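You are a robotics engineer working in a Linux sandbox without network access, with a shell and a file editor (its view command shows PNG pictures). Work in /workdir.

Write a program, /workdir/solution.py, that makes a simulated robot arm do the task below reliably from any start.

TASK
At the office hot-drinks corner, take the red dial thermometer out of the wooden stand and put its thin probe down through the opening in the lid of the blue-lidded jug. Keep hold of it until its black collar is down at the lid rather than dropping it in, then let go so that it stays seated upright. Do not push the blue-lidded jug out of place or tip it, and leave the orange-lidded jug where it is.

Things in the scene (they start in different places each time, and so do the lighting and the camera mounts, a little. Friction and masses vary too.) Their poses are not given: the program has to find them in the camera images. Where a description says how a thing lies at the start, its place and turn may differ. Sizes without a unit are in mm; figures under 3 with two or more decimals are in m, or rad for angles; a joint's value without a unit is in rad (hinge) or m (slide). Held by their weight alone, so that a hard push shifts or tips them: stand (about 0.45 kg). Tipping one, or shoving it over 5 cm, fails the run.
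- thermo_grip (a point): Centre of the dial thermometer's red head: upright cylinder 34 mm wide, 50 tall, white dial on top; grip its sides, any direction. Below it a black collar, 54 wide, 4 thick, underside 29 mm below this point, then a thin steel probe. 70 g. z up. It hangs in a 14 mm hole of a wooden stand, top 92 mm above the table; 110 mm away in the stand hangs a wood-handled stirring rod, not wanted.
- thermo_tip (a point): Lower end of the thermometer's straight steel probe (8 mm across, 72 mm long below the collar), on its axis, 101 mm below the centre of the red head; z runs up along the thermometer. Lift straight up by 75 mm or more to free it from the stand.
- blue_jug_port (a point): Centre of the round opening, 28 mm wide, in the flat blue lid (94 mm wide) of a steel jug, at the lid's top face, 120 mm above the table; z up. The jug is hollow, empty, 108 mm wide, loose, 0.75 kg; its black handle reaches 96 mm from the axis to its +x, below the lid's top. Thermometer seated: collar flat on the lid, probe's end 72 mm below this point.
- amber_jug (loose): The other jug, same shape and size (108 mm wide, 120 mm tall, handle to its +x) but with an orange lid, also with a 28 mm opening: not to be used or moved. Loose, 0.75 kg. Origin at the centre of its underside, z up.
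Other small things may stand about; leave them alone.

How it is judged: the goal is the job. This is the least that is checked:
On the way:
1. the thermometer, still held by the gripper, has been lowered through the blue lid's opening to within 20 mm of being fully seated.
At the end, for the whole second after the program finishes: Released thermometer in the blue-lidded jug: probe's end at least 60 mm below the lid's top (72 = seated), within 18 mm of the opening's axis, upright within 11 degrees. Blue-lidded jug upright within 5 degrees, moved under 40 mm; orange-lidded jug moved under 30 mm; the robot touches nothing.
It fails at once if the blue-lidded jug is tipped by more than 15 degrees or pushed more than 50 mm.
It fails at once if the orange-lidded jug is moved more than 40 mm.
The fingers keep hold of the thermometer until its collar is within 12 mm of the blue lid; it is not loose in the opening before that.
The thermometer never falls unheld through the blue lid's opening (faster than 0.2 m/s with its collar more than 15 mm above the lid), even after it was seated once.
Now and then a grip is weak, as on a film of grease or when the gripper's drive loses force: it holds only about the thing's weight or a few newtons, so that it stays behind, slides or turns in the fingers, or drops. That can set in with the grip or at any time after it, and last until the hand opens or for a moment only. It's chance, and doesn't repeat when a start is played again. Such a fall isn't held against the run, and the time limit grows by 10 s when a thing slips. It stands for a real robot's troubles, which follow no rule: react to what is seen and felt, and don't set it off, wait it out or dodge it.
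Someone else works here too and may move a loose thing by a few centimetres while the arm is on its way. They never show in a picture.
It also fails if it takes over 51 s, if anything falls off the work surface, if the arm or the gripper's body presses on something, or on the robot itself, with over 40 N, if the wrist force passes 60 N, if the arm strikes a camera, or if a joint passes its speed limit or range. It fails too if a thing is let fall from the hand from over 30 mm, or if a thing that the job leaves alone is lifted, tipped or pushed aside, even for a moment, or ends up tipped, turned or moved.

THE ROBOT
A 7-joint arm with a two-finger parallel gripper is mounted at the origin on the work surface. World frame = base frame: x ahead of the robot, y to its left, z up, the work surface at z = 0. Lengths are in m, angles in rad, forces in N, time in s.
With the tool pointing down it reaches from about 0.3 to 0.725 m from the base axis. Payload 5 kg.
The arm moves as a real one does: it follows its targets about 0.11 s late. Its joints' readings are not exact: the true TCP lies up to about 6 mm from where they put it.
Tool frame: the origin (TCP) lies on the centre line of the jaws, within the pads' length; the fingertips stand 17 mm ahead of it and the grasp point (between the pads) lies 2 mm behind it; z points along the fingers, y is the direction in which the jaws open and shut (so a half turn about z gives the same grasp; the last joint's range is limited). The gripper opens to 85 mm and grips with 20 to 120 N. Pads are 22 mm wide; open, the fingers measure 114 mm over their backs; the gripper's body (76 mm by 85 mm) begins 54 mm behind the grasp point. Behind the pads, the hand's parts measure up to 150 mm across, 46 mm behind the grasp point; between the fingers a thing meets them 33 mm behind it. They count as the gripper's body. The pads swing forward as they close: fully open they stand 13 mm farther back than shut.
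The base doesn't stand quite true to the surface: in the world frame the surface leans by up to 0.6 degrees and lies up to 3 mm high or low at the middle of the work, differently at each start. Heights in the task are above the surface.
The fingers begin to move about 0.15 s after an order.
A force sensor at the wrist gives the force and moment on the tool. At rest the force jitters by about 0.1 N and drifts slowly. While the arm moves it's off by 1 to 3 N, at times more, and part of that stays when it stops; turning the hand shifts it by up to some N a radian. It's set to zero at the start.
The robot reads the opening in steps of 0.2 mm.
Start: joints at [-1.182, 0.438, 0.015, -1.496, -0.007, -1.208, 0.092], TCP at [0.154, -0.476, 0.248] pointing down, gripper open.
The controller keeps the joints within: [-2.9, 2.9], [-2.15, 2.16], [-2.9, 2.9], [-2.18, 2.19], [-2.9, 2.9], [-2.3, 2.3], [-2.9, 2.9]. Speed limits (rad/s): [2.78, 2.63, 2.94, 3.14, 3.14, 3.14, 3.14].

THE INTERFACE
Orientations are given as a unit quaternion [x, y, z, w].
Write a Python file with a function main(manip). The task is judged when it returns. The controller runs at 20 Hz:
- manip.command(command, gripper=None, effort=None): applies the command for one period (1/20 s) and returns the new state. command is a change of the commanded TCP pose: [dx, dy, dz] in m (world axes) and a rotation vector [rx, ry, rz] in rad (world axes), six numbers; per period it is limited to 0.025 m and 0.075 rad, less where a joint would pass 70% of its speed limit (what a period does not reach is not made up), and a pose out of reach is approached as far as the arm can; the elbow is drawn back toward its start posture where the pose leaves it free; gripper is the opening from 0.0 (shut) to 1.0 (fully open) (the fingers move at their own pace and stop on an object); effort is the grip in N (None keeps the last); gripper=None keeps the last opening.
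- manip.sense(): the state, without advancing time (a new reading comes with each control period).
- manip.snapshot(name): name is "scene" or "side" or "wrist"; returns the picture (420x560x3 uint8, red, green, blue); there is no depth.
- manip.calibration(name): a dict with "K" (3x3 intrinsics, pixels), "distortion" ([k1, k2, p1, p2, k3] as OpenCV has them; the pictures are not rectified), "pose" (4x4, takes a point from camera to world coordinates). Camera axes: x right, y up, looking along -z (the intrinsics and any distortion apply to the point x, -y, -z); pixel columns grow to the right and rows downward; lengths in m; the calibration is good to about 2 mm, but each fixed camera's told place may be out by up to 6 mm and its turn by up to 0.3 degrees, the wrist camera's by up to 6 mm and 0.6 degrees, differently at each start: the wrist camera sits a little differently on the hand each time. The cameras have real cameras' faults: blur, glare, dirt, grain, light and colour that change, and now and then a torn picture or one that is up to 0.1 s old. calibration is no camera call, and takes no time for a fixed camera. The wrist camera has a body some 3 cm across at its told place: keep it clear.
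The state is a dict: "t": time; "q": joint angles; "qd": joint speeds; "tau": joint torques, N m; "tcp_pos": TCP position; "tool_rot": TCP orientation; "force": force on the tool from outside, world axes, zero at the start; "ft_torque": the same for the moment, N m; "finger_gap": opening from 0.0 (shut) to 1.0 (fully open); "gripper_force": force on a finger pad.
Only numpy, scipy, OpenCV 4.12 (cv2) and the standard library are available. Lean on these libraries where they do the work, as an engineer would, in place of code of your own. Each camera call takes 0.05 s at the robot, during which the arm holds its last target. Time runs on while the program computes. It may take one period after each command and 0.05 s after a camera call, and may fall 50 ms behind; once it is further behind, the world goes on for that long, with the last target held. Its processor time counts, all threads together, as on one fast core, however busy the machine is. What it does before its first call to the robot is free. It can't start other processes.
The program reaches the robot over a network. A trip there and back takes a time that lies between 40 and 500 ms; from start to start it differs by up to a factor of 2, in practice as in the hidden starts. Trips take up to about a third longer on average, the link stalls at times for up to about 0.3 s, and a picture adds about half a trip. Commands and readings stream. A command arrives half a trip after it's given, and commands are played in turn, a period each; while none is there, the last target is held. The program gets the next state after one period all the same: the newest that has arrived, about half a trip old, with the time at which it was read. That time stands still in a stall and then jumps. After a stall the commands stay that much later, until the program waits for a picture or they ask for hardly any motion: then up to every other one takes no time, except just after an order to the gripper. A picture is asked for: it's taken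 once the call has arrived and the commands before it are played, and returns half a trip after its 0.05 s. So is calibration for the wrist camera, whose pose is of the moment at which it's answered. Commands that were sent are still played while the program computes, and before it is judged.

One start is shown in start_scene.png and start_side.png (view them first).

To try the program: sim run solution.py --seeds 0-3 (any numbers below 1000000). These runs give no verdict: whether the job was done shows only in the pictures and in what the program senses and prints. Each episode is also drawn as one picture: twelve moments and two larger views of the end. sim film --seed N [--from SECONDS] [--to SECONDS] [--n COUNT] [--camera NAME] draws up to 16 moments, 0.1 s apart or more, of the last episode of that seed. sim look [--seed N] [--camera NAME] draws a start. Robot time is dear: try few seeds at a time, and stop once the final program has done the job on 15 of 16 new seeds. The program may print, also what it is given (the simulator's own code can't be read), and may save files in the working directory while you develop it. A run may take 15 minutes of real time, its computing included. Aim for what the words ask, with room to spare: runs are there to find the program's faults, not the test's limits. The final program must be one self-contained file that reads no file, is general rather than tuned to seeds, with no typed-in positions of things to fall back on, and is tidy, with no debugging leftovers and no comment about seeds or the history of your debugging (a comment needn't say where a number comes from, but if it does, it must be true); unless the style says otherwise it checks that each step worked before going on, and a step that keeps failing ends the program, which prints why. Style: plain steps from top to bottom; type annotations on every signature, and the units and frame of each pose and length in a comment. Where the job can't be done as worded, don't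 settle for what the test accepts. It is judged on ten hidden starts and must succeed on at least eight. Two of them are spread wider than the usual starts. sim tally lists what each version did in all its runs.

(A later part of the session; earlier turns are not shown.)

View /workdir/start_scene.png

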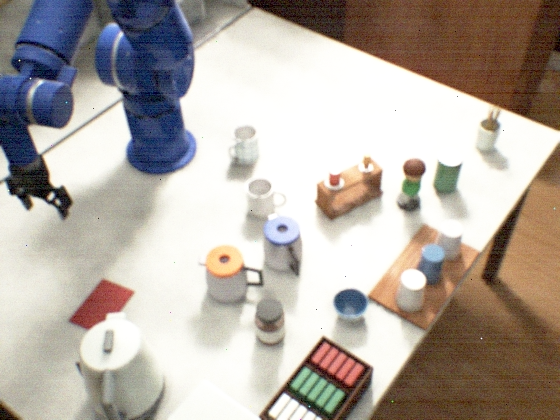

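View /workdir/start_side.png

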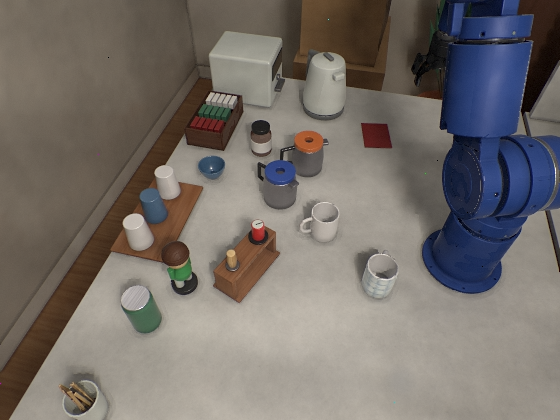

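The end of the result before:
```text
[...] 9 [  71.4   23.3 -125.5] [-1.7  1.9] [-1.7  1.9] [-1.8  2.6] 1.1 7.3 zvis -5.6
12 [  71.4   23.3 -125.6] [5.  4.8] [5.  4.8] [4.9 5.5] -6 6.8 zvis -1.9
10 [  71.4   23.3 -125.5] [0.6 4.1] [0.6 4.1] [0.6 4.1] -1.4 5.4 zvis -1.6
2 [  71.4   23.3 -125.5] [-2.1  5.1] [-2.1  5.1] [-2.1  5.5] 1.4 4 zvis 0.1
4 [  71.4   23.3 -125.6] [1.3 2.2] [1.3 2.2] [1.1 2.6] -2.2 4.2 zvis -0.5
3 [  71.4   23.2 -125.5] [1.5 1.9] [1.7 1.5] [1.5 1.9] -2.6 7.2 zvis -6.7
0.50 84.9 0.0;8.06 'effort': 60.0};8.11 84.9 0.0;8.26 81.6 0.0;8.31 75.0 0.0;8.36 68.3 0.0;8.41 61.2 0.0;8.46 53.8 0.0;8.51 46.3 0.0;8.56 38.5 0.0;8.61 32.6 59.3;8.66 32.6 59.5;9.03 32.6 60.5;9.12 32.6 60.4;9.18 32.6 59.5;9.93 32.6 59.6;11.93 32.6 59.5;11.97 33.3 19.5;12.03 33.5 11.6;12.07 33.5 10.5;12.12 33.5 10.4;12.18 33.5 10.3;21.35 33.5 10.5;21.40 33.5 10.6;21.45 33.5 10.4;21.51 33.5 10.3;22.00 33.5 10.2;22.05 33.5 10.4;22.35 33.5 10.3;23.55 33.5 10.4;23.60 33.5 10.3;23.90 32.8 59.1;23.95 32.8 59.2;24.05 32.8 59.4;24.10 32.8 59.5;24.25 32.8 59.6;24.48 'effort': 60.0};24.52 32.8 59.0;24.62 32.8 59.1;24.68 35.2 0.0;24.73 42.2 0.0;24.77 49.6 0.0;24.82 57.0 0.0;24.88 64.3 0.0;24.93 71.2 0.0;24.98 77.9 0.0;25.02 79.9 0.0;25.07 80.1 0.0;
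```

```bash
cd /workdir; cat > work.py <<'E'
"""Move the dial thermometer from its stand into the blue-lidded jug.

The fixed cameras give rough places. The wrist camera then measures the thermometer, its
pose in the fingers and the lid's opening, by fitting their known circles to edges. As one
camera measures both the probe and the opening, the errors of its mount mostly cancel.

Lengths are in m, angles in rad, forces in N and times in s. The world frame has x ahead of
the robot, y to its left and z up; the tool frame has z along the fingers, y along the jaws.
"""
from typing import Any, NamedTuple, Optional

import cv2
import numpy as np
from scipy.optimize import least_squares
from scipy.spatial.transform import Rotation

cv2.setNumThreads(1)

UP = np.array([0.0, 0.0, 1.0])  # unit vector, world frame

# The thermometer: radii, and heights along its axis from the centre of its head (m).
HEAD_RADIUS, HEAD_FOOT = 0.017, -0.025
DIAL_RADIUS, DIAL_HEIGHT = 0.015, 0.026
COLLAR_RADIUS, COLLAR_UNDERSIDE = 0.027, -0.029
TIP_HEIGHT = -0.101
PROBE_LENGTH = COLLAR_UNDERSIDE - TIP_HEIGHT

# The stand and the jug: heights above the table, and radii (m).
STAND_TOP, LID_TOP = 0.092, 0.120
LID_RADIUS, PORT_RADIUS = 0.047, 0.014

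# The hand.
FULL_OPENING = 0.085  # m between the pads
OPEN_PAD_END = 0.0015  # m along the tool's z: where the outline of the open pads ends
GRIP_ABOVE_CENTRE = 0.004  # m from the centre of the head up to the TCP
LIGHT_GRIP, FIRM_GRIP = 20.0, 60.0  # N; the light grip gives way if the probe strikes something
SLIP_LIMIT = 0.006  # m that the probe's end may move in the hand

# Moving.
PERIOD = 0.05  # s
TRAVEL_HEIGHT = 0.28  # m, world frame: the TCP with the hand empty
CARRY_HEIGHT = 0.165  # m, world frame: the probe's end, clear of the jugs and the stirring rod
HOVER = 0.018  # m from the lid up to the probe's end while lining up
FAST, CARRY, MEDIUM, SLOW, CREEP = 0.40, 0.25, 0.07, 0.02, 0.0025  # m/s
ACCELERATION, TURN_SPEED = 0.6, 1.0  # m/s^2, rad/s
BUMP_FORCE, TOUCH_FORCE, SEAT_FORCE = 12.0, 5.0, 2.5  # N of change at the wrist that stop a move
TRIES, ATTEMPTS = 3, 4  # of one step, and of the whole job


class StartOver(Exception):
    """A step failed, and the thermometer does not hang in the hand: the hand may open."""


class GiveUp(Exception):
    """A step keeps failing."""


class Pose(NamedTuple):
    """Where a round thing is, in the world frame unless its user says otherwise."""
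    centre: np.ndarray  # m
    axis: np.ndarray  # unit vector

    def at(self, height: float) -> np.ndarray:
        """The point (m, same frame) that lies `height` (m) up the axis."""
        return self.centre + height * self.axis


class Rim(NamedTuple):
    """A circular edge of a round thing."""
    radius: float  # m
    height: float  # m, along the thing's axis from its centre
    channel: str  # the channel of a View in which the edge shows
    rise: int  # +1 if the channel rises outward across the edge, -1 if it falls, 0 if either
    span: float  # rad, the visible arc on each side of the point nearest the camera


THERMOMETER_RIMS = (Rim(DIAL_RADIUS, DIAL_HEIGHT, "red", +1, np.pi),
                    Rim(HEAD_RADIUS, HEAD_FOOT, "red", -1, 1.1),
                    Rim(COLLAR_RADIUS, COLLAR_UNDERSIDE, "shade", 0, 1.1))
LID_RIMS = (Rim(LID_RADIUS, 0.0, "blue", -1, np.pi),
            Rim(PORT_RADIUS, 0.0, "blue", +1, np.pi))


def unit(vectors: np.ndarray) -> np.ndarray:
    """Vectors scaled to length 1."""
    return vectors / np.maximum(np.linalg.norm(vectors, axis=-1, keepdims=True), 1e-9)


def grid(*ranges: Any) -> np.ndarray:
    """All combinations of the values, one to a row."""
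    return np.stack(np.meshgrid(*ranges, indexing="ij"), axis=-1).reshape(-1, len(ranges))


# ---------------------------------------------------------------------------- seeing

class View:
    """One picture, white-balanced and split into colour channels, with its camera."""

    def __init__(self, picture: np.ndarray, calibration: dict) -> None:
        self.matrix = calibration["K"]  # pixels
        self.distortion = calibration["distortion"]
        self.place = calibration["pose"][:3, 3]  # m, world frame
        self.axes = calibration["pose"][:3, :3] * [1, -1, -1]  # OpenCV's camera axes, world frame
        smooth = cv2.GaussianBlur(picture.astype(np.float32), (0, 0), 0.8)
        pixels = smooth[::8, ::8].reshape(-1, 3)
        brightness = pixels.sum(axis=1)
        table = np.median(pixels[brightness >= np.median(brightness)], axis=0)
        r, g, b = (c / max(float(white), 1.0) + 0.06 for c, white in zip(cv2.split(smooth), table))
        peak = np.maximum(np.maximum(r, g), b)
        self.channels = {
            "red": cv2.log(r / g),
            "blue": cv2.log(b / r),
            "shade": cv2.log(peak),
            "white": np.minimum(np.minimum(g, b), 1.0),
            "pure red": np.maximum(r - g - 1.2 * np.maximum(g - b, 0), 0) / peak,
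            "pure blue": np.maximum(b - np.maximum(g, r) - 0.5 * np.maximum(g - r, 0), 0) / peak}

    def project(self, points: np.ndarray) -> np.ndarray:
        """Pixels of points (m, world frame); far quicker on maps than cv2.projectPoints."""
        local = (points - self.place) @ self.axes
        flat = local[..., :2] / np.maximum(local[..., 2:], 1e-3)
        r2 = np.minimum((flat ** 2).sum(axis=-1, keepdims=True), 1.5)
        k1, k2, _, _, k3 = self.distortion
        flat = flat * (1 + r2 * (k1 + r2 * (k2 + r2 * k3)))
        return flat * np.diag(self.matrix)[:2] + self.matrix[:2, 2]

    def read(self, channel: str, pixels: np.ndarray) -> np.ndarray:
        """A channel's values at a table (rows, columns, 2) of pixels; 0 outside the picture."""
        return cv2.remap(self.channels[channel], pixels.astype(np.float32), None, cv2.INTER_LINEAR)


def ring_mean(view: View, channel: str, xs: np.ndarray, ys: np.ndarray,
              height: float, inner: float, outer: float) -> np.ndarray:
    """A channel's mean over a level ring round each point of a map (all in m, world frame)."""
    cell = xs[1] - xs[0]  # m
    plan = view.read(channel, view.project(grid(xs, ys, [height]).reshape(len(xs), len(ys), 3)))
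    size = int(outer / cell) + 1
    radii = cell * np.hypot(*np.mgrid[-size:size + 1, -size:size + 1])
    kernel = ((radii >= inner) & (radii <= outer)).astype(np.float32)
    return cv2.filter2D(plan, -1, kernel / kernel.sum())


def lid_map(view: View, xs: np.ndarray, ys: np.ndarray) -> np.ndarray:
    """How much each point of a map (m, world frame) looks like the blue lid's opening."""
    lid, port, around = (ring_mean(view, "pure blue", xs, ys, LID_TOP, *radii)
                         for radii in ((0.020, 0.042), (0.0, 0.010), (0.056, 0.066)))
    return np.maximum(lid - 0.5 * port - around, 0)


def head_map(view: View, xs: np.ndarray, ys: np.ndarray) -> np.ndarray:
    """How much each point of a map (m, world frame) looks like the head, as it is in the stand."""
    side, dial = STAND_TOP + 0.020, STAND_TOP + 0.054  # m, world frame
    red = (ring_mean(view, "pure red", xs, ys, side, 0.0, 0.013)
           - 3 * ring_mean(view, "pure red", xs, ys, side + 0.008, 0.04, 0.06))
    white = (ring_mean(view, "white", xs, ys, dial, 0.0, 0.012)
             - ring_mean(view, "white", xs, ys, side, 0.0, 0.013))
    return np.maximum(red, 0) * np.clip(2 * white, 0, 1)


def best_point(scores: np.ndarray, xs: np.ndarray, ys: np.ndarray, height: float) -> np.ndarray:
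    """The point (m, world frame) of a map at `height` (m) with the highest score."""
    i, j = np.unravel_index(scores.argmax(), scores.shape)
    return np.array([xs[i], ys[j], height])


def spokes(view: View, pose: Pose, angles: np.ndarray) -> np.ndarray:
    """Unit vectors (world frame) square to a pose's axis, at `angles` (rad) from the camera."""
    side = unit(np.cross(pose.axis, view.place - pose.centre))[..., None, :]
    front = np.cross(side, pose.axis[..., None, :])
    return np.cos(angles)[:, None] * front + np.sin(angles)[:, None] * side


def fit_rims(view: View, guess: Pose, rims: tuple[Rim, ...],
             tilt_spread: float) -> tuple[Pose, np.ndarray]:
    """Fit a round thing's pose (m, world frame) to the edges near its rims.

    `tilt_spread` (rad) is how far its axis may be expected to differ from the guess.
    Also returns the share of each rim on which an edge lies where the fit puts it.
    """
    arms = np.array([rim.radius * spokes(view, guess, np.linspace(-rim.span, rim.span, 48))
                     for rim in rims])  # m, world axes
    shape = arms + np.array([rim.height for rim in rims])[:, None, None] * guess.axis

    def pixels(change: np.ndarray, points: np.ndarray) -> np.ndarray:
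        """`change` is a shift (m) and a rotation vector (rad) from the guess, world frame."""
        return view.project(guess.centre + change[:3] + points @ cv2.Rodrigues(change[3:])[0].T)

    def distances(change: np.ndarray) -> np.ndarray:
        """Pixels from the rims to the edges found."""
        return ((pixels(change, shape) - edges) * normals).sum(axis=-1)

    def misfit(change: np.ndarray) -> np.ndarray:
        """What the fit makes small."""
        return np.concatenate([distances(change)[strong], change[3:] / tilt_spread])

    best = np.zeros(6)
    for reach in (7, 4, 2.5):  # pixels searched on each side of a rim
        rings = pixels(best, shape)
        normals = unit(np.gradient(rings, axis=1))[..., ::-1] * [1, -1]
        outward = pixels(best, shape + 0.01 * arms) - rings
        normals *= np.sign((normals * outward).sum(axis=-1, keepdims=True))
        steps = np.arange(-reach - 1, reach + 1.1, 0.25)
        edges, strong = np.empty_like(rings), np.empty(rings.shape[:2], bool)
        for i, rim in enumerate(rims):
            across = view.read(rim.channel, rings[i, :, None] + steps[:, None] * normals[i, :, None])
            slope = across[:, 8:] - across[:, :-8]
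            slope = slope * rim.rise if rim.rise else np.abs(slope)
            edges[i] = rings[i] + steps[4:-4][slope.argmax(axis=1), None] * normals[i]
            strong[i] = slope.max(axis=1) > max(0.06, 0.3 * np.percentile(slope.max(axis=1), 80))
        best = least_squares(misfit, best, loss="cauchy", f_scale=reach / 4,
                             x_scale=[1e-3] * 3 + [2e-2] * 3, max_nfev=12).x
    pose = Pose(guess.centre + best[:3], Rotation.from_rotvec(best[3:]).apply(guess.axis))
    return pose, (strong & (np.abs(distances(best)) < 1.2)).mean(axis=1)


def fit_thermometer(view: View, guess: Pose, tilt_spread: float) -> Optional[Pose]:
    """The thermometer's pose (m, world frame) close to a guess, or None if it is not there."""
    pose, (dial, foot, collar) = fit_rims(view, guess, THERMOMETER_RIMS, tilt_spread)
    print("   thermo", (pose.centre * 1e3).round(1), np.degrees(pose.axis[:2]).round(1), np.round([dial, foot, collar], 2))  #DBG
    return pose if dial > 0.45 and dial + foot + collar > 1.6 else None


def search_thermometer(view: View, guesses: Pose, tilt_spread: float) -> Optional[Pose]:
    """The thermometer's pose (m, world frame), fitted from the likeliest of many guesses."""
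    def redness(radius: float, height: float, span: float) -> np.ndarray:
        """Along an arc (m from the axis, m up the axis, rad to each side) of each guess."""
        arms = radius * spokes(view, guesses, np.linspace(-span, span, 7))
        return view.read("red", view.project(guesses.at(height)[:, None] + arms))

    dial = redness(HEAD_RADIUS, DIAL_HEIGHT - 0.002, 1.6) - np.abs(redness(0.012, DIAL_HEIGHT, 1.6))
    foot = redness(HEAD_RADIUS, HEAD_FOOT + 0.004, 1.0) - np.abs(redness(0.021, HEAD_FOOT, 1.0))
    best = np.sqrt(np.clip([dial, foot], 0, 0.8)).mean(axis=2).prod(axis=0).argmax()
    guess = Pose(guesses.centre[best], guesses.axis[best])
    return fit_thermometer(view, fit_rims(view, guess, THERMOMETER_RIMS, tilt_spread)[0], tilt_spread)


def see_standing(view: View, near: np.ndarray, reach: float) -> Optional[Pose]:
    """The upright thermometer whose head is within `reach` (m) of `near` (m, world frame)."""
    offsets = np.arange(-reach, reach, 0.002)
    centres = near + grid(offsets, offsets, [0.0])
    pose = search_thermometer(view, Pose(centres, np.broadcast_to(UP, centres.shape)), 0.01)
    return pose if pose and abs(pose.centre[2] - near[2]) < 0.025 and pose.axis[2] > 0.98 else None


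def see_port(view: View, near: np.ndarray, reach: float) -> Optional[np.ndarray]:
    """The blue lid's opening (m, world frame) within `reach` (m) of `near` (m, world frame)."""
    border = 30  # cells that the rings overhang
    offsets = np.arange(-reach - 0.002 * border, reach + 0.002 * border, 0.002)
    xs, ys, inside = near[0] + offsets, near[1] + offsets, slice(border, -border)
    centre = best_point(lid_map(view, xs, ys)[inside, inside], xs[inside], ys[inside], near[2])
    for _ in range(2):
        (centre, _), (lid, port) = fit_rims(view, Pose(centre, UP), LID_RIMS, 0.002)
    print("   port", (centre * 1e3).round(1), np.round([lid, port], 2))  #DBG
    return centre if lid > 0.45 and port > 0.25 and abs(centre[2] - LID_TOP) < 0.025 else None


# ---------------------------------------------------------------------------- moving

class Arm:
    """The robot, with the pose it was last told to take."""

    def __init__(self, manip: Any) -> None:
        self.manip = manip
        self.state = manip.sense()
        self.target = self.position  # m, world frame
        self.target_turn = self.turn  # tool frame to world frame
        self.effort = LIGHT_GRIP  # N
        self.gripping = False
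        self.lens = manip.calibration("wrist")
        self.mount = np.linalg.inv(self.frame) @ self.lens["pose"]  # m, camera frame to tool frame

    @property
    def position(self) -> np.ndarray:
        """The TCP as read (m, world frame)."""
        return np.array(self.state["tcp_pos"])

    @property
    def turn(self) -> Rotation:
        """The tool's orientation as read (tool frame to world frame)."""
        return Rotation.from_quat(self.state["tool_rot"])

    @property
    def frame(self) -> np.ndarray:
        """The tool's pose as read (m, tool frame to world frame)."""
        return np.block([[self.turn.as_matrix(), self.position[:, None]], [np.zeros(3), 1.0]])

    @property
    def gap(self) -> float:
        """The opening between the pads (m)."""
        return self.state["finger_gap"] * FULL_OPENING

    def has_head(self) -> bool:
        """Whether the pads are as far apart as the thermometer's head keeps them."""
        return abs(self.gap - 2 * HEAD_RADIUS) < 0.006

    def grip_is_weak(self) -> bool:
        """Whether the pads press much less than they were told to."""
        return self.state["gripper_force"] < 0.7 * self.effort

    def to_tool(self, pose: Pose) -> Pose:
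        """A pose (m) in the world frame, given in the tool frame."""
        return Pose(*(self.turn.inv().apply(v) for v in (pose.centre - self.position, pose.axis)))

    def to_world(self, pose: Pose) -> Pose:
        """A pose (m) in the tool frame, given in the world frame."""
        return Pose(self.position + self.turn.apply(pose.centre), self.turn.apply(pose.axis))

    def step(self, position: np.ndarray, turn: Rotation) -> bool:
        """Command a nearby pose (m, world frame) for one period; True if a new reading came."""
        effort = None
        if self.gripping and self.effort < FIRM_GRIP and self.grip_is_weak():
            effort = self.effort = FIRM_GRIP
            print("   tighten", self.state["t"], self.state["gripper_force"])  #DBG
        change = np.concatenate([position - self.target, (turn * self.target_turn.inv()).as_rotvec()])
        before = self.state["t"]
        self.state = self.manip.command(change, effort=effort)
        self.target, self.target_turn = position, turn
        return self.state["t"] > before

    def stay(self) -> None:
        """Hold the pose until a new reading comes, which takes longer when the link stalls."""
        for _ in range(20):
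            if self.step(self.target, self.target_turn):
                return

    def move(self, position: np.ndarray, turn: Optional[Rotation] = None, speed: float = FAST,
             force_limit: float = BUMP_FORCE, settle: bool = True) -> bool:
        """Go straight to a pose (m, world frame) at up to `speed` (m/s), and come to rest.

        Backs off and returns False if the wrist force changes by `force_limit` (N).
        """
        start, start_turn, rest_force = self.target, self.target_turn, self.state["force"]
        shift = position - start  # m, world axes
        twist = np.zeros(3) if turn is None else (turn * start_turn.inv()).as_rotvec()
        cruise = max(np.linalg.norm(shift) / speed, np.linalg.norm(twist) / TURN_SPEED, PERIOD)  # s
        ramp = np.hanning(int(np.linalg.norm(shift) / cruise / ACCELERATION / PERIOD) + 5)[1:-1]
        shares = np.cumsum(np.convolve(np.ones(int(np.ceil(cruise / PERIOD))), ramp))
        shares = np.append(shares / shares[-1], np.ones(18 if settle else 0))
        track = []  # m, world frame: the TCP since the target stopped
        for share in shares:
            fresh = self.step(start + share * shift, Rotation.from_rotvec(share * twist) * start_turn)
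            if not fresh and (speed <= MEDIUM or share == 1.0):
                self.stay()
            if np.linalg.norm(self.state["force"] - rest_force) > force_limit:
                print("   bump", self.state["force"].round(1), (self.position * 1e3).round(1))  #DBG
                self.back_off(unit(shift))
                return False
            track = track + [self.position] if share == 1.0 else []
            if (len(track) > 5 and np.ptp(track[-3:], axis=0).max() < 0.0006
                    and np.linalg.norm(self.position - self.target) < 0.002):
                break
        if settle and np.linalg.norm(self.position - self.target) > 0.006:
            print("   short", ((self.position - self.target) * 1e3).round(1))  #DBG
            self.target = self.position  # the pose was out of reach, and the controller stopped short
        return True

    def back_off(self, heading: np.ndarray) -> None:
        """Take the load off a contact met along `heading` (unit vector, world frame)."""
        back = max((self.target - self.position) @ heading, 0.0) + 0.0015  # m
        while back > 0:
            self.step(self.target - min(back, 0.02) * heading, self.target_turn)
            back -= 0.02
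        for _ in range(6):
            self.stay()

    def set_fingers(self, opening: float) -> None:
        """Move the fingers to an opening (m); wait until they get there or stop on something."""
        self.effort, self.gripping = LIGHT_GRIP, False
        self.state = self.manip.command(np.zeros(6), gripper=opening / FULL_OPENING, effort=self.effort)
        gaps = [self.gap]  # m
        while abs(self.gap - opening) > 0.003 and len(gaps) < 40:
            self.stay()
            gaps.append(self.gap)
            if abs(gaps[-1] - gaps[0]) > 0.002 and np.ptp(gaps[-5:]) < 0.0005:
                return

    def look(self, camera: str = "wrist") -> View:
        """Take a picture; for the wrist camera the arm has to be at rest."""
        picture = self.manip.snapshot(camera)
        self.state = self.manip.sense()
        if camera == "wrist":
            return View(picture, {**self.lens, "pose": self.frame @ self.mount})
        return View(picture, self.manip.calibration(camera))


def facing(point: np.ndarray) -> Rotation:
    """The tool pointing down over a point (m, world frame), its camera away from the base."""
    return Rotation.from_euler("xz", [np.pi, np.arctan2(point[1], point[0])])


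def above(point: np.ndarray, height: float, inward: float = 0.0, overhang: float = 0.0) -> np.ndarray:
    """The place at `height` over a point, `inward` toward the base (all in m, world frame).

    It is drawn in further if the TCP, `overhang` (m) higher still, would be out of reach.
    """
    reach = np.interp(height + overhang, [0.15, 0.25, 0.35], [0.745, 0.715, 0.67])  # m from the base
    return np.append(unit(point[:2]) * min(np.linalg.norm(point[:2]) - inward, reach), height)


def upright_at(hold: Pose, tip: np.ndarray, turn: Rotation) -> tuple[np.ndarray, Rotation]:
    """The tool pose near `turn` that has the probe upright with its end at `tip` (m, world frame).

    Here and below, a hold is the thermometer's pose in the tool frame (m).
    """
    turn = Rotation.align_vectors(UP, turn.apply(hold.axis))[0] * turn
    return tip - turn.apply(hold.at(TIP_HEIGHT)), turn


def travel(arm: Arm, position: np.ndarray, turn: Optional[Rotation] = None, speed: float = FAST,
           settle: bool = True) -> None:
    """Go to a pose (m, world frame) at `speed` (m/s), along a way that should be free."""
    if not arm.move(position, turn, speed, settle=settle):
        failure = GiveUp if arm.gripping and arm.has_head() else StartOver
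        raise failure("the hand met something on its way")


# ---------------------------------------------------------------------------- the steps

def calibrate_wrist_camera(arm: Arm) -> None:
    """Correct the camera's place along the tool's y and z, from where it sees the open pads."""
    ys = np.arange(0.028, 0.057, 0.00025)  # m, tool frame: outward across a pad's inner edge
    for _ in range(TRIES):
        view, edges = arm.look(), []
        for side in (-1, 1):
            points = grid(np.linspace(-0.005, 0.005, 11), side * ys, [OPEN_PAD_END])  # m, tool frame
            pixels = view.project(arm.position + arm.turn.apply(points)).reshape(11, -1, 2)
            shade = view.read("shade", pixels).mean(axis=0)
            edges.append(side * ys[3:-3][(shade[6:] - shade[:-6]).argmin()])
        camera = arm.mount[1:3, 3]  # m, the tool's y and z
        sight = (np.array([np.mean(edges), OPEN_PAD_END]) - camera) * arm.gap / (edges[1] - edges[0])
        corrected = np.array([0.0, OPEN_PAD_END]) - sight
        print("   cal", ((corrected - camera) * 1e3).round(1))  #DBG
        if np.linalg.norm(corrected - camera) < 0.010:
            arm.mount[1:3, 3] = corrected
            return
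    print("The pads do not show clearly: using the wrist camera's told place.")


def survey(arm: Arm) -> tuple[np.ndarray, np.ndarray]:
    """Rough places (m, world frame) of the thermometer's head and the blue lid's opening."""
    xs, ys = np.arange(0.2, 0.8, 0.003), np.arange(-0.6, 0.68, 0.003)  # m, the table within reach
    for _ in range(TRIES):
        side, scene = arm.look("side"), arm.look("scene")
        heads, lids = head_map(side, xs, ys), lid_map(side, xs, ys)
        print("   survey", heads.max(), lids.max())  #DBG
        if heads.max() > 0.05 and lids.max() > 0.06:
            # The scene camera is blurred and prone to glare, so it only adds weight.
            slack = np.ones((15, 15), np.uint8)
            heads *= 0.15 + cv2.dilate(head_map(scene, xs, ys), slack)
            lids *= 0.25 + cv2.dilate(lid_map(scene, xs, ys), slack)
            return (best_point(heads, xs, ys, STAND_TOP - COLLAR_UNDERSIDE),
                    best_point(lids, xs, ys, LID_TOP))
    raise GiveUp("the fixed cameras do not show both the thermometer and the blue lid")


def find_thermometer(arm: Arm, places: list[np.ndarray]) -> Pose:
    """Find the thermometer standing with its head near one of the places (m, world frame)."""
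    for near in places:
        if np.linalg.norm(near[:2] - arm.target[:2]) > 0.08:
            travel(arm, above(arm.target, TRAVEL_HEIGHT), settle=False)
            travel(arm, above(near, TRAVEL_HEIGHT), facing(near), settle=False)
        for rise, inward in ((0.09, 0.0), (0.12, 0.02)):  # m from the head
            travel(arm, above(near, near[2] + rise, inward), facing(near))
            pose = see_standing(arm.look(), near, 0.08)
            if pose:
                return pose
    raise GiveUp("the thermometer stands neither in its stand nor in the jug")


def grasp(arm: Arm, thermometer: Pose) -> Pose:
    """Grip the head of the standing thermometer (m, world frame); returns the hold."""
    for _ in range(TRIES):
        # The last look is from just above the dial, as the stand may have been moved meanwhile.
        head = thermometer.centre
        travel(arm, head + 0.048 * UP, facing(head))
        seen = see_standing(arm.look(), head, 0.06)
        thermometer = seen or thermometer
        if seen and np.linalg.norm(seen.centre - head) < 0.006:
            break
    else:
        raise StartOver("the thermometer is not to be seen under the hand")
    travel(arm, thermometer.centre + GRIP_ABOVE_CENTRE * UP, speed=MEDIUM)
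    seen = fit_thermometer(arm.look(), thermometer, 0.01) or see_standing(arm.look(), head, 0.02)
    if not seen or np.linalg.norm(seen.centre[:2] - arm.position[:2]) > 0.006:
        raise StartOver("the thermometer is not between the fingers")
    arm.set_fingers(0.0)
    print("   grip", round(arm.gap, 4), round(arm.state["gripper_force"], 1), arm.state["force"].round(1))  #DBG
    if not arm.has_head() or arm.grip_is_weak():
        raise StartOver("the fingers have no firm grip on the head")
    arm.gripping = True
    return check_hold(arm, arm.look(), arm.to_tool(seen))


def check_hold(arm: Arm, view: View, hold: Pose) -> Pose:
    """Measure the hold anew (m, tool frame), `hold` being the last one known."""
    for attempt in range(TRIES):
        if attempt:
            view = arm.look()
        if not arm.has_head():
            raise StartOver("the thermometer has slipped out of the fingers")
        pose = fit_thermometer(view, arm.to_world(hold), 0.1)
        if not pose:
            # Between the pads it can only slide along the tool's x and z, and turn about its y.
            x, z, tilt = grid(np.arange(-0.02, 0.021, 0.002), np.arange(-0.012, 0.045, 0.0025),
                              np.arange(-0.9, 0.91, 0.075)).T  # m, m, rad
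            holds = Pose(np.c_[x, 0 * x, z], np.c_[np.sin(tilt), 0 * x, -np.cos(tilt)])
            pose = search_thermometer(view, arm.to_world(holds), 0.1)
        if pose:
            print("   hold", round(arm.state["t"], 1), (arm.to_tool(pose).centre * 1e3).round(1), np.degrees(arm.to_tool(pose).axis[:2]).round(1), round(arm.gap, 4), round(arm.state["gripper_force"], 1))  #DBG
            return arm.to_tool(pose)
    print("The thermometer is felt but not seen in the fingers: going by its last known pose.")
    return hold


def lift(arm: Arm, hold: Pose) -> Pose:
    """Draw the gripped thermometer straight out of its hole; returns the hold (m, tool frame)."""
    hole = arm.to_world(hold).at(COLLAR_UNDERSIDE)  # m, world frame
    top = arm.target + (PROBE_LENGTH + 0.012) * UP  # m, world frame
    # Closing presses the collar down, so the force is watched only once that load is off.
    arm.move(arm.target + 0.004 * UP, speed=SLOW, force_limit=np.inf)
    if not arm.move(top, speed=MEDIUM):
        lower_into(arm, hold, hole)
        raise StartOver("the thermometer caught on being lifted")
    now = check_hold(arm, arm.look(), hold)
    if np.linalg.norm(now.at(TIP_HEIGHT) - hold.at(TIP_HEIGHT)) > SLIP_LIMIT or arm.grip_is_weak():
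        print("The grip is weak: setting the thermometer back, to grip it anew.")
        if lower_into(arm, now, hole):
            raise StartOver("the grip was weak")
        now = draw_back(arm, now, hole)
    return now


def line_up(arm: Arm, hold: Pose, near: np.ndarray) -> tuple[Pose, np.ndarray]:
    """Carry the probe's end to just over the blue lid's opening, which is near a point.

    Returns the hold (m, tool frame) and the opening (m, world frame, as is `near`).
    """
    tip = arm.to_world(hold).at(TIP_HEIGHT)  # m, world frame
    clear = above(tip, CARRY_HEIGHT, overhang=-TIP_HEIGHT)
    travel(arm, *upright_at(hold, clear, facing(tip)), speed=2 * MEDIUM, settle=False)
    tip = above(near, CARRY_HEIGHT, 0.03, -TIP_HEIGHT)  # from here the collar does not hide the lid
    misses = 0
    for _ in range(3 * TRIES):
        travel(arm, *upright_at(hold, tip, facing(near)), speed=CARRY)
        view = arm.look()
        hold = check_hold(arm, view, hold)
        port = see_port(view, near, 0.07 + 0.02 * misses)
        if port is None:
            misses += 1
            tip = above(near, CARRY_HEIGHT + 0.015 * misses, 0.04 + 0.025 * misses, -TIP_HEIGHT)
            continue
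        near, tip = port, port + HOVER * UP
        thermometer = arm.to_world(hold)
        miss = thermometer.at(TIP_HEIGHT) - tip  # m, world axes
        print("   miss", (miss * 1e3).round(1))  #DBG
        if np.linalg.norm(miss[:2]) < 0.004 and abs(miss[2]) < 0.006 and thermometer.axis[2] > 0.998:
            return hold, port
    raise GiveUp("the probe could not be lined up with the blue lid's opening")


def lower_into(arm: Arm, hold: Pose, hole: np.ndarray) -> bool:
    """Lower the probe into a hole (m, world frame) until the collar is down; False if blocked."""
    near_seat = PROBE_LENGTH - 0.005  # m of the probe in the hole
    inside = hole[2] - arm.to_world(hold).at(TIP_HEIGHT)[2]  # m of the probe in the hole
    for depth, speed in ((-0.008, SLOW), (0.008, SLOW), (near_seat - 0.01, MEDIUM), (near_seat, SLOW)):
        pose = upright_at(hold, hole - depth * UP, arm.target_turn)
        if depth > inside and not arm.move(*pose, speed, TOUCH_FORCE, settle=depth == near_seat):
            break
    for _ in range(TRIES):
        hold = check_hold(arm, arm.look(), hold)
        gap = arm.to_world(hold).at(COLLAR_UNDERSIDE)[2] - hole[2]  # m under the collar
        print("   gap", round(gap * 1e3, 1), arm.state["force"].round(1))  #DBG
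        if gap > 0.015:
            return False
        arm.move(arm.target - max(gap + 0.002, 0.0) * UP, None, CREEP, SEAT_FORCE)
        hold = check_hold(arm, arm.look(), hold)
        print("   gap", round((arm.to_world(hold).at(COLLAR_UNDERSIDE)[2] - hole[2]) * 1e3, 1), arm.state["force"].round(1))  #DBG
        if arm.to_world(hold).at(COLLAR_UNDERSIDE)[2] - hole[2] < 0.006:
            return True
    return False


def draw_back(arm: Arm, hold: Pose, hole: np.ndarray) -> Pose:
    """Raise the probe's end clear of a hole (m, world frame); returns the hold (m, tool frame)."""
    hold = check_hold(arm, arm.look(), hold)
    rise = hole[2] + HOVER - arm.to_world(hold).at(TIP_HEIGHT)[2]  # m
    if not arm.move(arm.target + max(rise, 0.0) * UP, speed=MEDIUM, force_limit=2.5 * BUMP_FORCE):
        raise GiveUp("the probe is stuck")
    return check_hold(arm, arm.look(), hold)


def let_go(arm: Arm) -> None:
    """Open the fingers and draw them up, clear of the thermometer's head."""
    arm.set_fingers(FULL_OPENING)
    if arm.gap < FULL_OPENING - 0.02:
        raise GiveUp("the fingers do not open")
    arm.move(above(arm.target, min(arm.target[2] + 0.065, TRAVEL_HEIGHT)), speed=2 * MEDIUM,
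             force_limit=2.5 * BUMP_FORCE)


def check_seated(arm: Arm, port: np.ndarray) -> None:
    """Check that the thermometer stands on the blue lid, in its opening (m, world frame)."""
    for _ in range(TRIES):
        pose = see_standing(arm.look(), port - COLLAR_UNDERSIDE * UP, 0.03)
        if pose:
            miss = pose.at(COLLAR_UNDERSIDE) - port  # m, world axes
            print("   seated", (miss * 1e3).round(1))  #DBG
            if np.linalg.norm(miss[:2]) < PORT_RADIUS and abs(miss[2]) < 0.008:
                return
    raise StartOver("the thermometer does not stand seated on the blue lid")


def do_job(arm: Arm) -> None:
    """The job's steps; after a slip they start over from where the thermometer then stands."""
    calibrate_wrist_camera(arm)
    in_stand, port = survey(arm)  # m, world frame
    print("   survey", in_stand, port)  #DBG
    places = [in_stand]  # m, world frame: where the head may be, the likeliest first
    for _ in range(ATTEMPTS):
        try:
            thermometer = find_thermometer(arm, places)
            places = [thermometer.centre]
            hold = grasp(arm, thermometer)
            hold = lift(arm, hold)
            for _ in range(TRIES):
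                places = [port - COLLAR_UNDERSIDE * UP, in_stand]
                hold, port = line_up(arm, hold, port)
                if lower_into(arm, hold, port):
                    break
                print("The probe met something: drawing back to line it up again.")
                hold = draw_back(arm, hold, port)
            else:
                raise GiveUp("the probe does not go down through the opening")
            let_go(arm)
            check_seated(arm, port)
            return
        except StartOver as failure:
            print(f"Starting over: {failure}.")
            let_go(arm)
    raise GiveUp(f"the job failed {ATTEMPTS} times")


def main(manip: Any) -> None:
    """Do the job and say how it went."""
    try:
        do_job(Arm(manip))
        print("The thermometer is seated in the blue-lidded jug.")
    except GiveUp as failure:
        print(f"Giving up: {failure}.")
E
cat work.py wrap.txt > dev.py; sim run dev.py --seeds 11,15,17-20 > o.txt; grep -v -E "thermo \[|survey|drawn|miss|printed" o.txt | cut -c1-130
```

```text
seed 11: ran (26.36 s, 0.33 s of it while the program computed)
  peaks (forces smoothed over 0.04 s; joint_speed as a share of its limit): {'wrist_N': 11.43, 'joint_speed': 0.3}
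       cal [-2.1 -3.8]
       grip 0.0333 20.7 [-0.   0.1  0.1]
       hold 9.6 [-0.5 -0.8  4. ] [-0.1 -0.6] 0.0333 20.6
       hold 11.9 [-0.6 -0.8  4.2] [ 0.1 -0.7] 0.0333 20.6
       hold 15.6 [-0.5 -0.8  4. ] [ 0.1 -0.8] 0.0333 20.6
       port [ 465.7 -197.4  112.2] [0.79 1.  ]
       hold 17.4 [-0.6 -0.9  4.2] [ 0.2 -0.7] 0.0333 20.6
       port [ 466.4 -197.4  112.4] [0.67 0.52]
       hold 20.9 [-0.7 -0.9  4.3] [ 0.3 -0.7] 0.0333 20.6
       gap 4.9 [ 0.1 -0.1 -0.5]
       bump [0.  0.8 2.8] [ 466.8 -198.8  147.6]
       hold 23.2 [-0.6 -0.8  4.1] [ 0.3 -0.8] 0.0333 21.8
       gap 2.0 [-1.8  2.5 11.4]
       seated [ 0.4 -1.4  0.7]
    The thermometer is seated in the blue-lidded jug.
    d/run013.pk
seed 15: ran (27.88 s, 0.29 s of it while the program computed)
  peaks (forces smoothed over 0.04 s; joint_speed as a share of its limit): {'wrist_N': 14.99, 'joint_speed': 0.45}
       cal [5.  2.3]
       grip 0.0333 20.5 [-0.6 -0.3 -0.5]
       hold 10.1 [-0.5 -1.1  3.8] [0.1 0.8] 0.0333 20.5
       hold 12.4 [-0.7 -1.   4. ] [0.2 0.5] 0.0333 20.5
       hold 17.3 [-0.3 -0.8  3.4] [0.3 0.5] 0.0333 20.5
       port [ 501.7 -218.   110.2] [1. 1.]
       hold 19.1 [-0.4 -0.9  3.5] [0.3 0.6] 0.0333 20.5
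       port [ 501.8 -218.2  110.8] [0.67 0.54]
       hold 22.6 [-0.  -0.7  3. ] [0.1 0.5] 0.0333 20.5
       gap 5.7 [-0.2 -0.  -0.3]
       bump [ 0.3 -0.5  3.3] [ 501.9 -219.6  145.4]
       hold 24.8 [-0.1 -0.7  3. ] [0.5 0.6] 0.0333 22.2
       gap 2.3 [-2.4  1.6 14.7]
       seated [-0.3 -0.2  0.4]
    The thermometer is seated in the blue-lidded jug.
    d/run014.pk
seed 17: ran (26.67 s, 0.4 s of it while the program computed)
  peaks (forces smoothed over 0.04 s; joint_speed as a share of its limit): {'wrist_N': 8.08, 'joint_speed': 0.28}
       cal [0.6 2.3]
       grip 0.0333 20.5 [-0.7 -0.2  0.9]
       hold 9.6 [-1.  -0.9  3.5] [-0.2  0.2] 0.0333 20.5
       hold 11.9 [-1.1 -0.9  3.5] [-0.1  0.3] 0.0333 20.4
       hold 16.1 [-0.8 -0.8  3. ] [-0.   0.4] 0.0333 20.4
       port [ 403.3 -152.2  114.1] [0.9 0.9]
       hold 17.9 [-1.3 -1.   3.8] [-0.1  0.2] 0.0333 20.4
       port [ 403.1 -151.9  114.2] [0.65 0.54]
       hold 21.4 [-1.1 -0.9  3.5] [0.  0.3] 0.0333 20.4
       gap 5.5 [-0.1 -0.2 -0.5]
       bump [-0.7  0.4  4.9] [ 404.  -153.6  149.2]
       hold 23.4 [-1.  -0.9  3.3] [0.  0.5] 0.0333 21.3
       gap 2.7 [-1.5  1.4  7.8]
       seated [ 0.3 -1.2  0.9]
    The thermometer is seated in the blue-lidded jug.
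    d/run015.pk
seed 18: ran (28.05 s, 0.35 s of it while the program computed)
  peaks (forces smoothed over 0.04 s; joint_speed as a share of its limit): {'wrist_N': 14.26, 'joint_speed': 0.3}
       cal [-1.2  1.9]
       grip 0.0333 21.4 [-0.4 -0.6  1.4]
       hold 10.5 [-0.4 -0.6  3.7] [-0.1 -0.6] 0.0333 21.3
       hold 12.9 [-0.3 -0.7  3.7] [-0.3 -0.2] 0.0333 21.2
       hold 17.0 [ 0.4 -0.5  3. ] [-0.7 -0.2] 0.0333 21.2
       port [ 424.5 -255.3  116.6] [0.96 1.  ]
       hold 18.7 [ 0.  -0.7  3.3] [-0.3 -0.1] 0.0333 21.2
       port [ 424.9 -255.3  116.5] [0.48 0.56]
       hold 22.3 [-0.1 -0.7  3.4] [-0.2 -0.1] 0.0333 21.2
       gap 5.0 [ 0.1 -0.4 -0.7]
       bump [-0.8  0.2  3.8] [ 424.8 -256.3  150.6]
       hold 24.8 [ 0.2 -0.6  3.1] [-0.5  0.1] 0.0333 22.4
       gap 1.9 [-1.8  1.5 13.4]
       seated [ 0.9 -0.7  0.2]
    The thermometer is seated in the blue-lidded jug.
    d/run016.pk
seed 19: ran (27.58 s, 0.3 s of it while the program computed)
  peaks (forces smoothed over 0.04 s; joint_speed as a share of its limit): {'wrist_N': 20.27, 'joint_speed': 0.33}
       cal [ 2.5 -1.4]
       grip 0.0333 21.0 [-0.1 -0.1 -1. ]
       hold 10.4 [ 0.1 -0.8  3.3] [-1.  -0.1] 0.0333 21.0
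       hold 12.7 [-0.4 -1.   3.9] [-0.7  0. ] 0.0333 21.0
       hold 16.7 [-0.2 -1.   3.8] [-0.9  0.1] 0.0333 21.0
       port [637.7  -4.1 114. ] [0.83 1.  ]
       hold 18.5 [-0.4 -1.1  4. ] [-0.7  0.1] 0.0333 21.0
       port [636.9  -3.6 114.2] [0.67 0.52]
       hold 22.1 [-0.5 -1.2  4.1] [-0.7  0.2] 0.0333 21.0
       gap 5.3 [-0.  -0.2 -0.9]
       bump [-2.7  0.6 14.7] [637.5  -5.1 149.4]
       hold 24.3 [ 0.1 -0.8  3.4] [-1.5 -0.1] 0.0333 22.9
       gap 2.7 [-4.2  0.3 19.6]
       seated [ 1.8 -0.7  1.2]
    The thermometer is seated in the blue-lidded jug.
    d/run017.pk
seed 20: ran (26.62 s, 0.19 s of it while the program computed)
  peaks (forces smoothed over 0.04 s; joint_speed as a share of its limit): {'wrist_N': 31.17, 'joint_speed': 0.29}
       cal [-0.6  0.8]
       grip 0.0333 20.5 [-0.4 -1.1 -0.7]
       hold 10.1 [ 0.1 -0.8  3.7] [0.2 0.1] 0.0333 20.5
       hold 12.4 [-0.1 -0.8  4. ] [0.4 0. ] 0.0333 20.5
       hold 15.8 [ 0.2 -0.6  3.6] [ 0.4 -0.1] 0.0333 20.5
       port [643.1 -23.5 114.3] [0.81 1.  ]
       hold 17.6 [ 0.  -0.7  3.8] [ 0.5 -0.1] 0.0333 20.5
       port [644.3 -23.4 115.5] [0.67 0.54]
       hold 21.1 [-0.  -0.7  3.8] [0.5 0. ] 0.0333 20.5
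       gap 5.3 [-0.5 -0.6 -0.8]
       bump [-0.9  1.3 11.8] [644.7 -24.4 150.8]
       hold 23.4 [ 0.2 -0.5  3.3] [ 0.6 -0.2] 0.0333 23.2
       gap 2.9 [-10.7   1.6  30.2]
       seated [ 0.5 -0.3  1.5]
    The thermometer is seated in the blue-lidded jug.
    d/run018.pk
6 run
```

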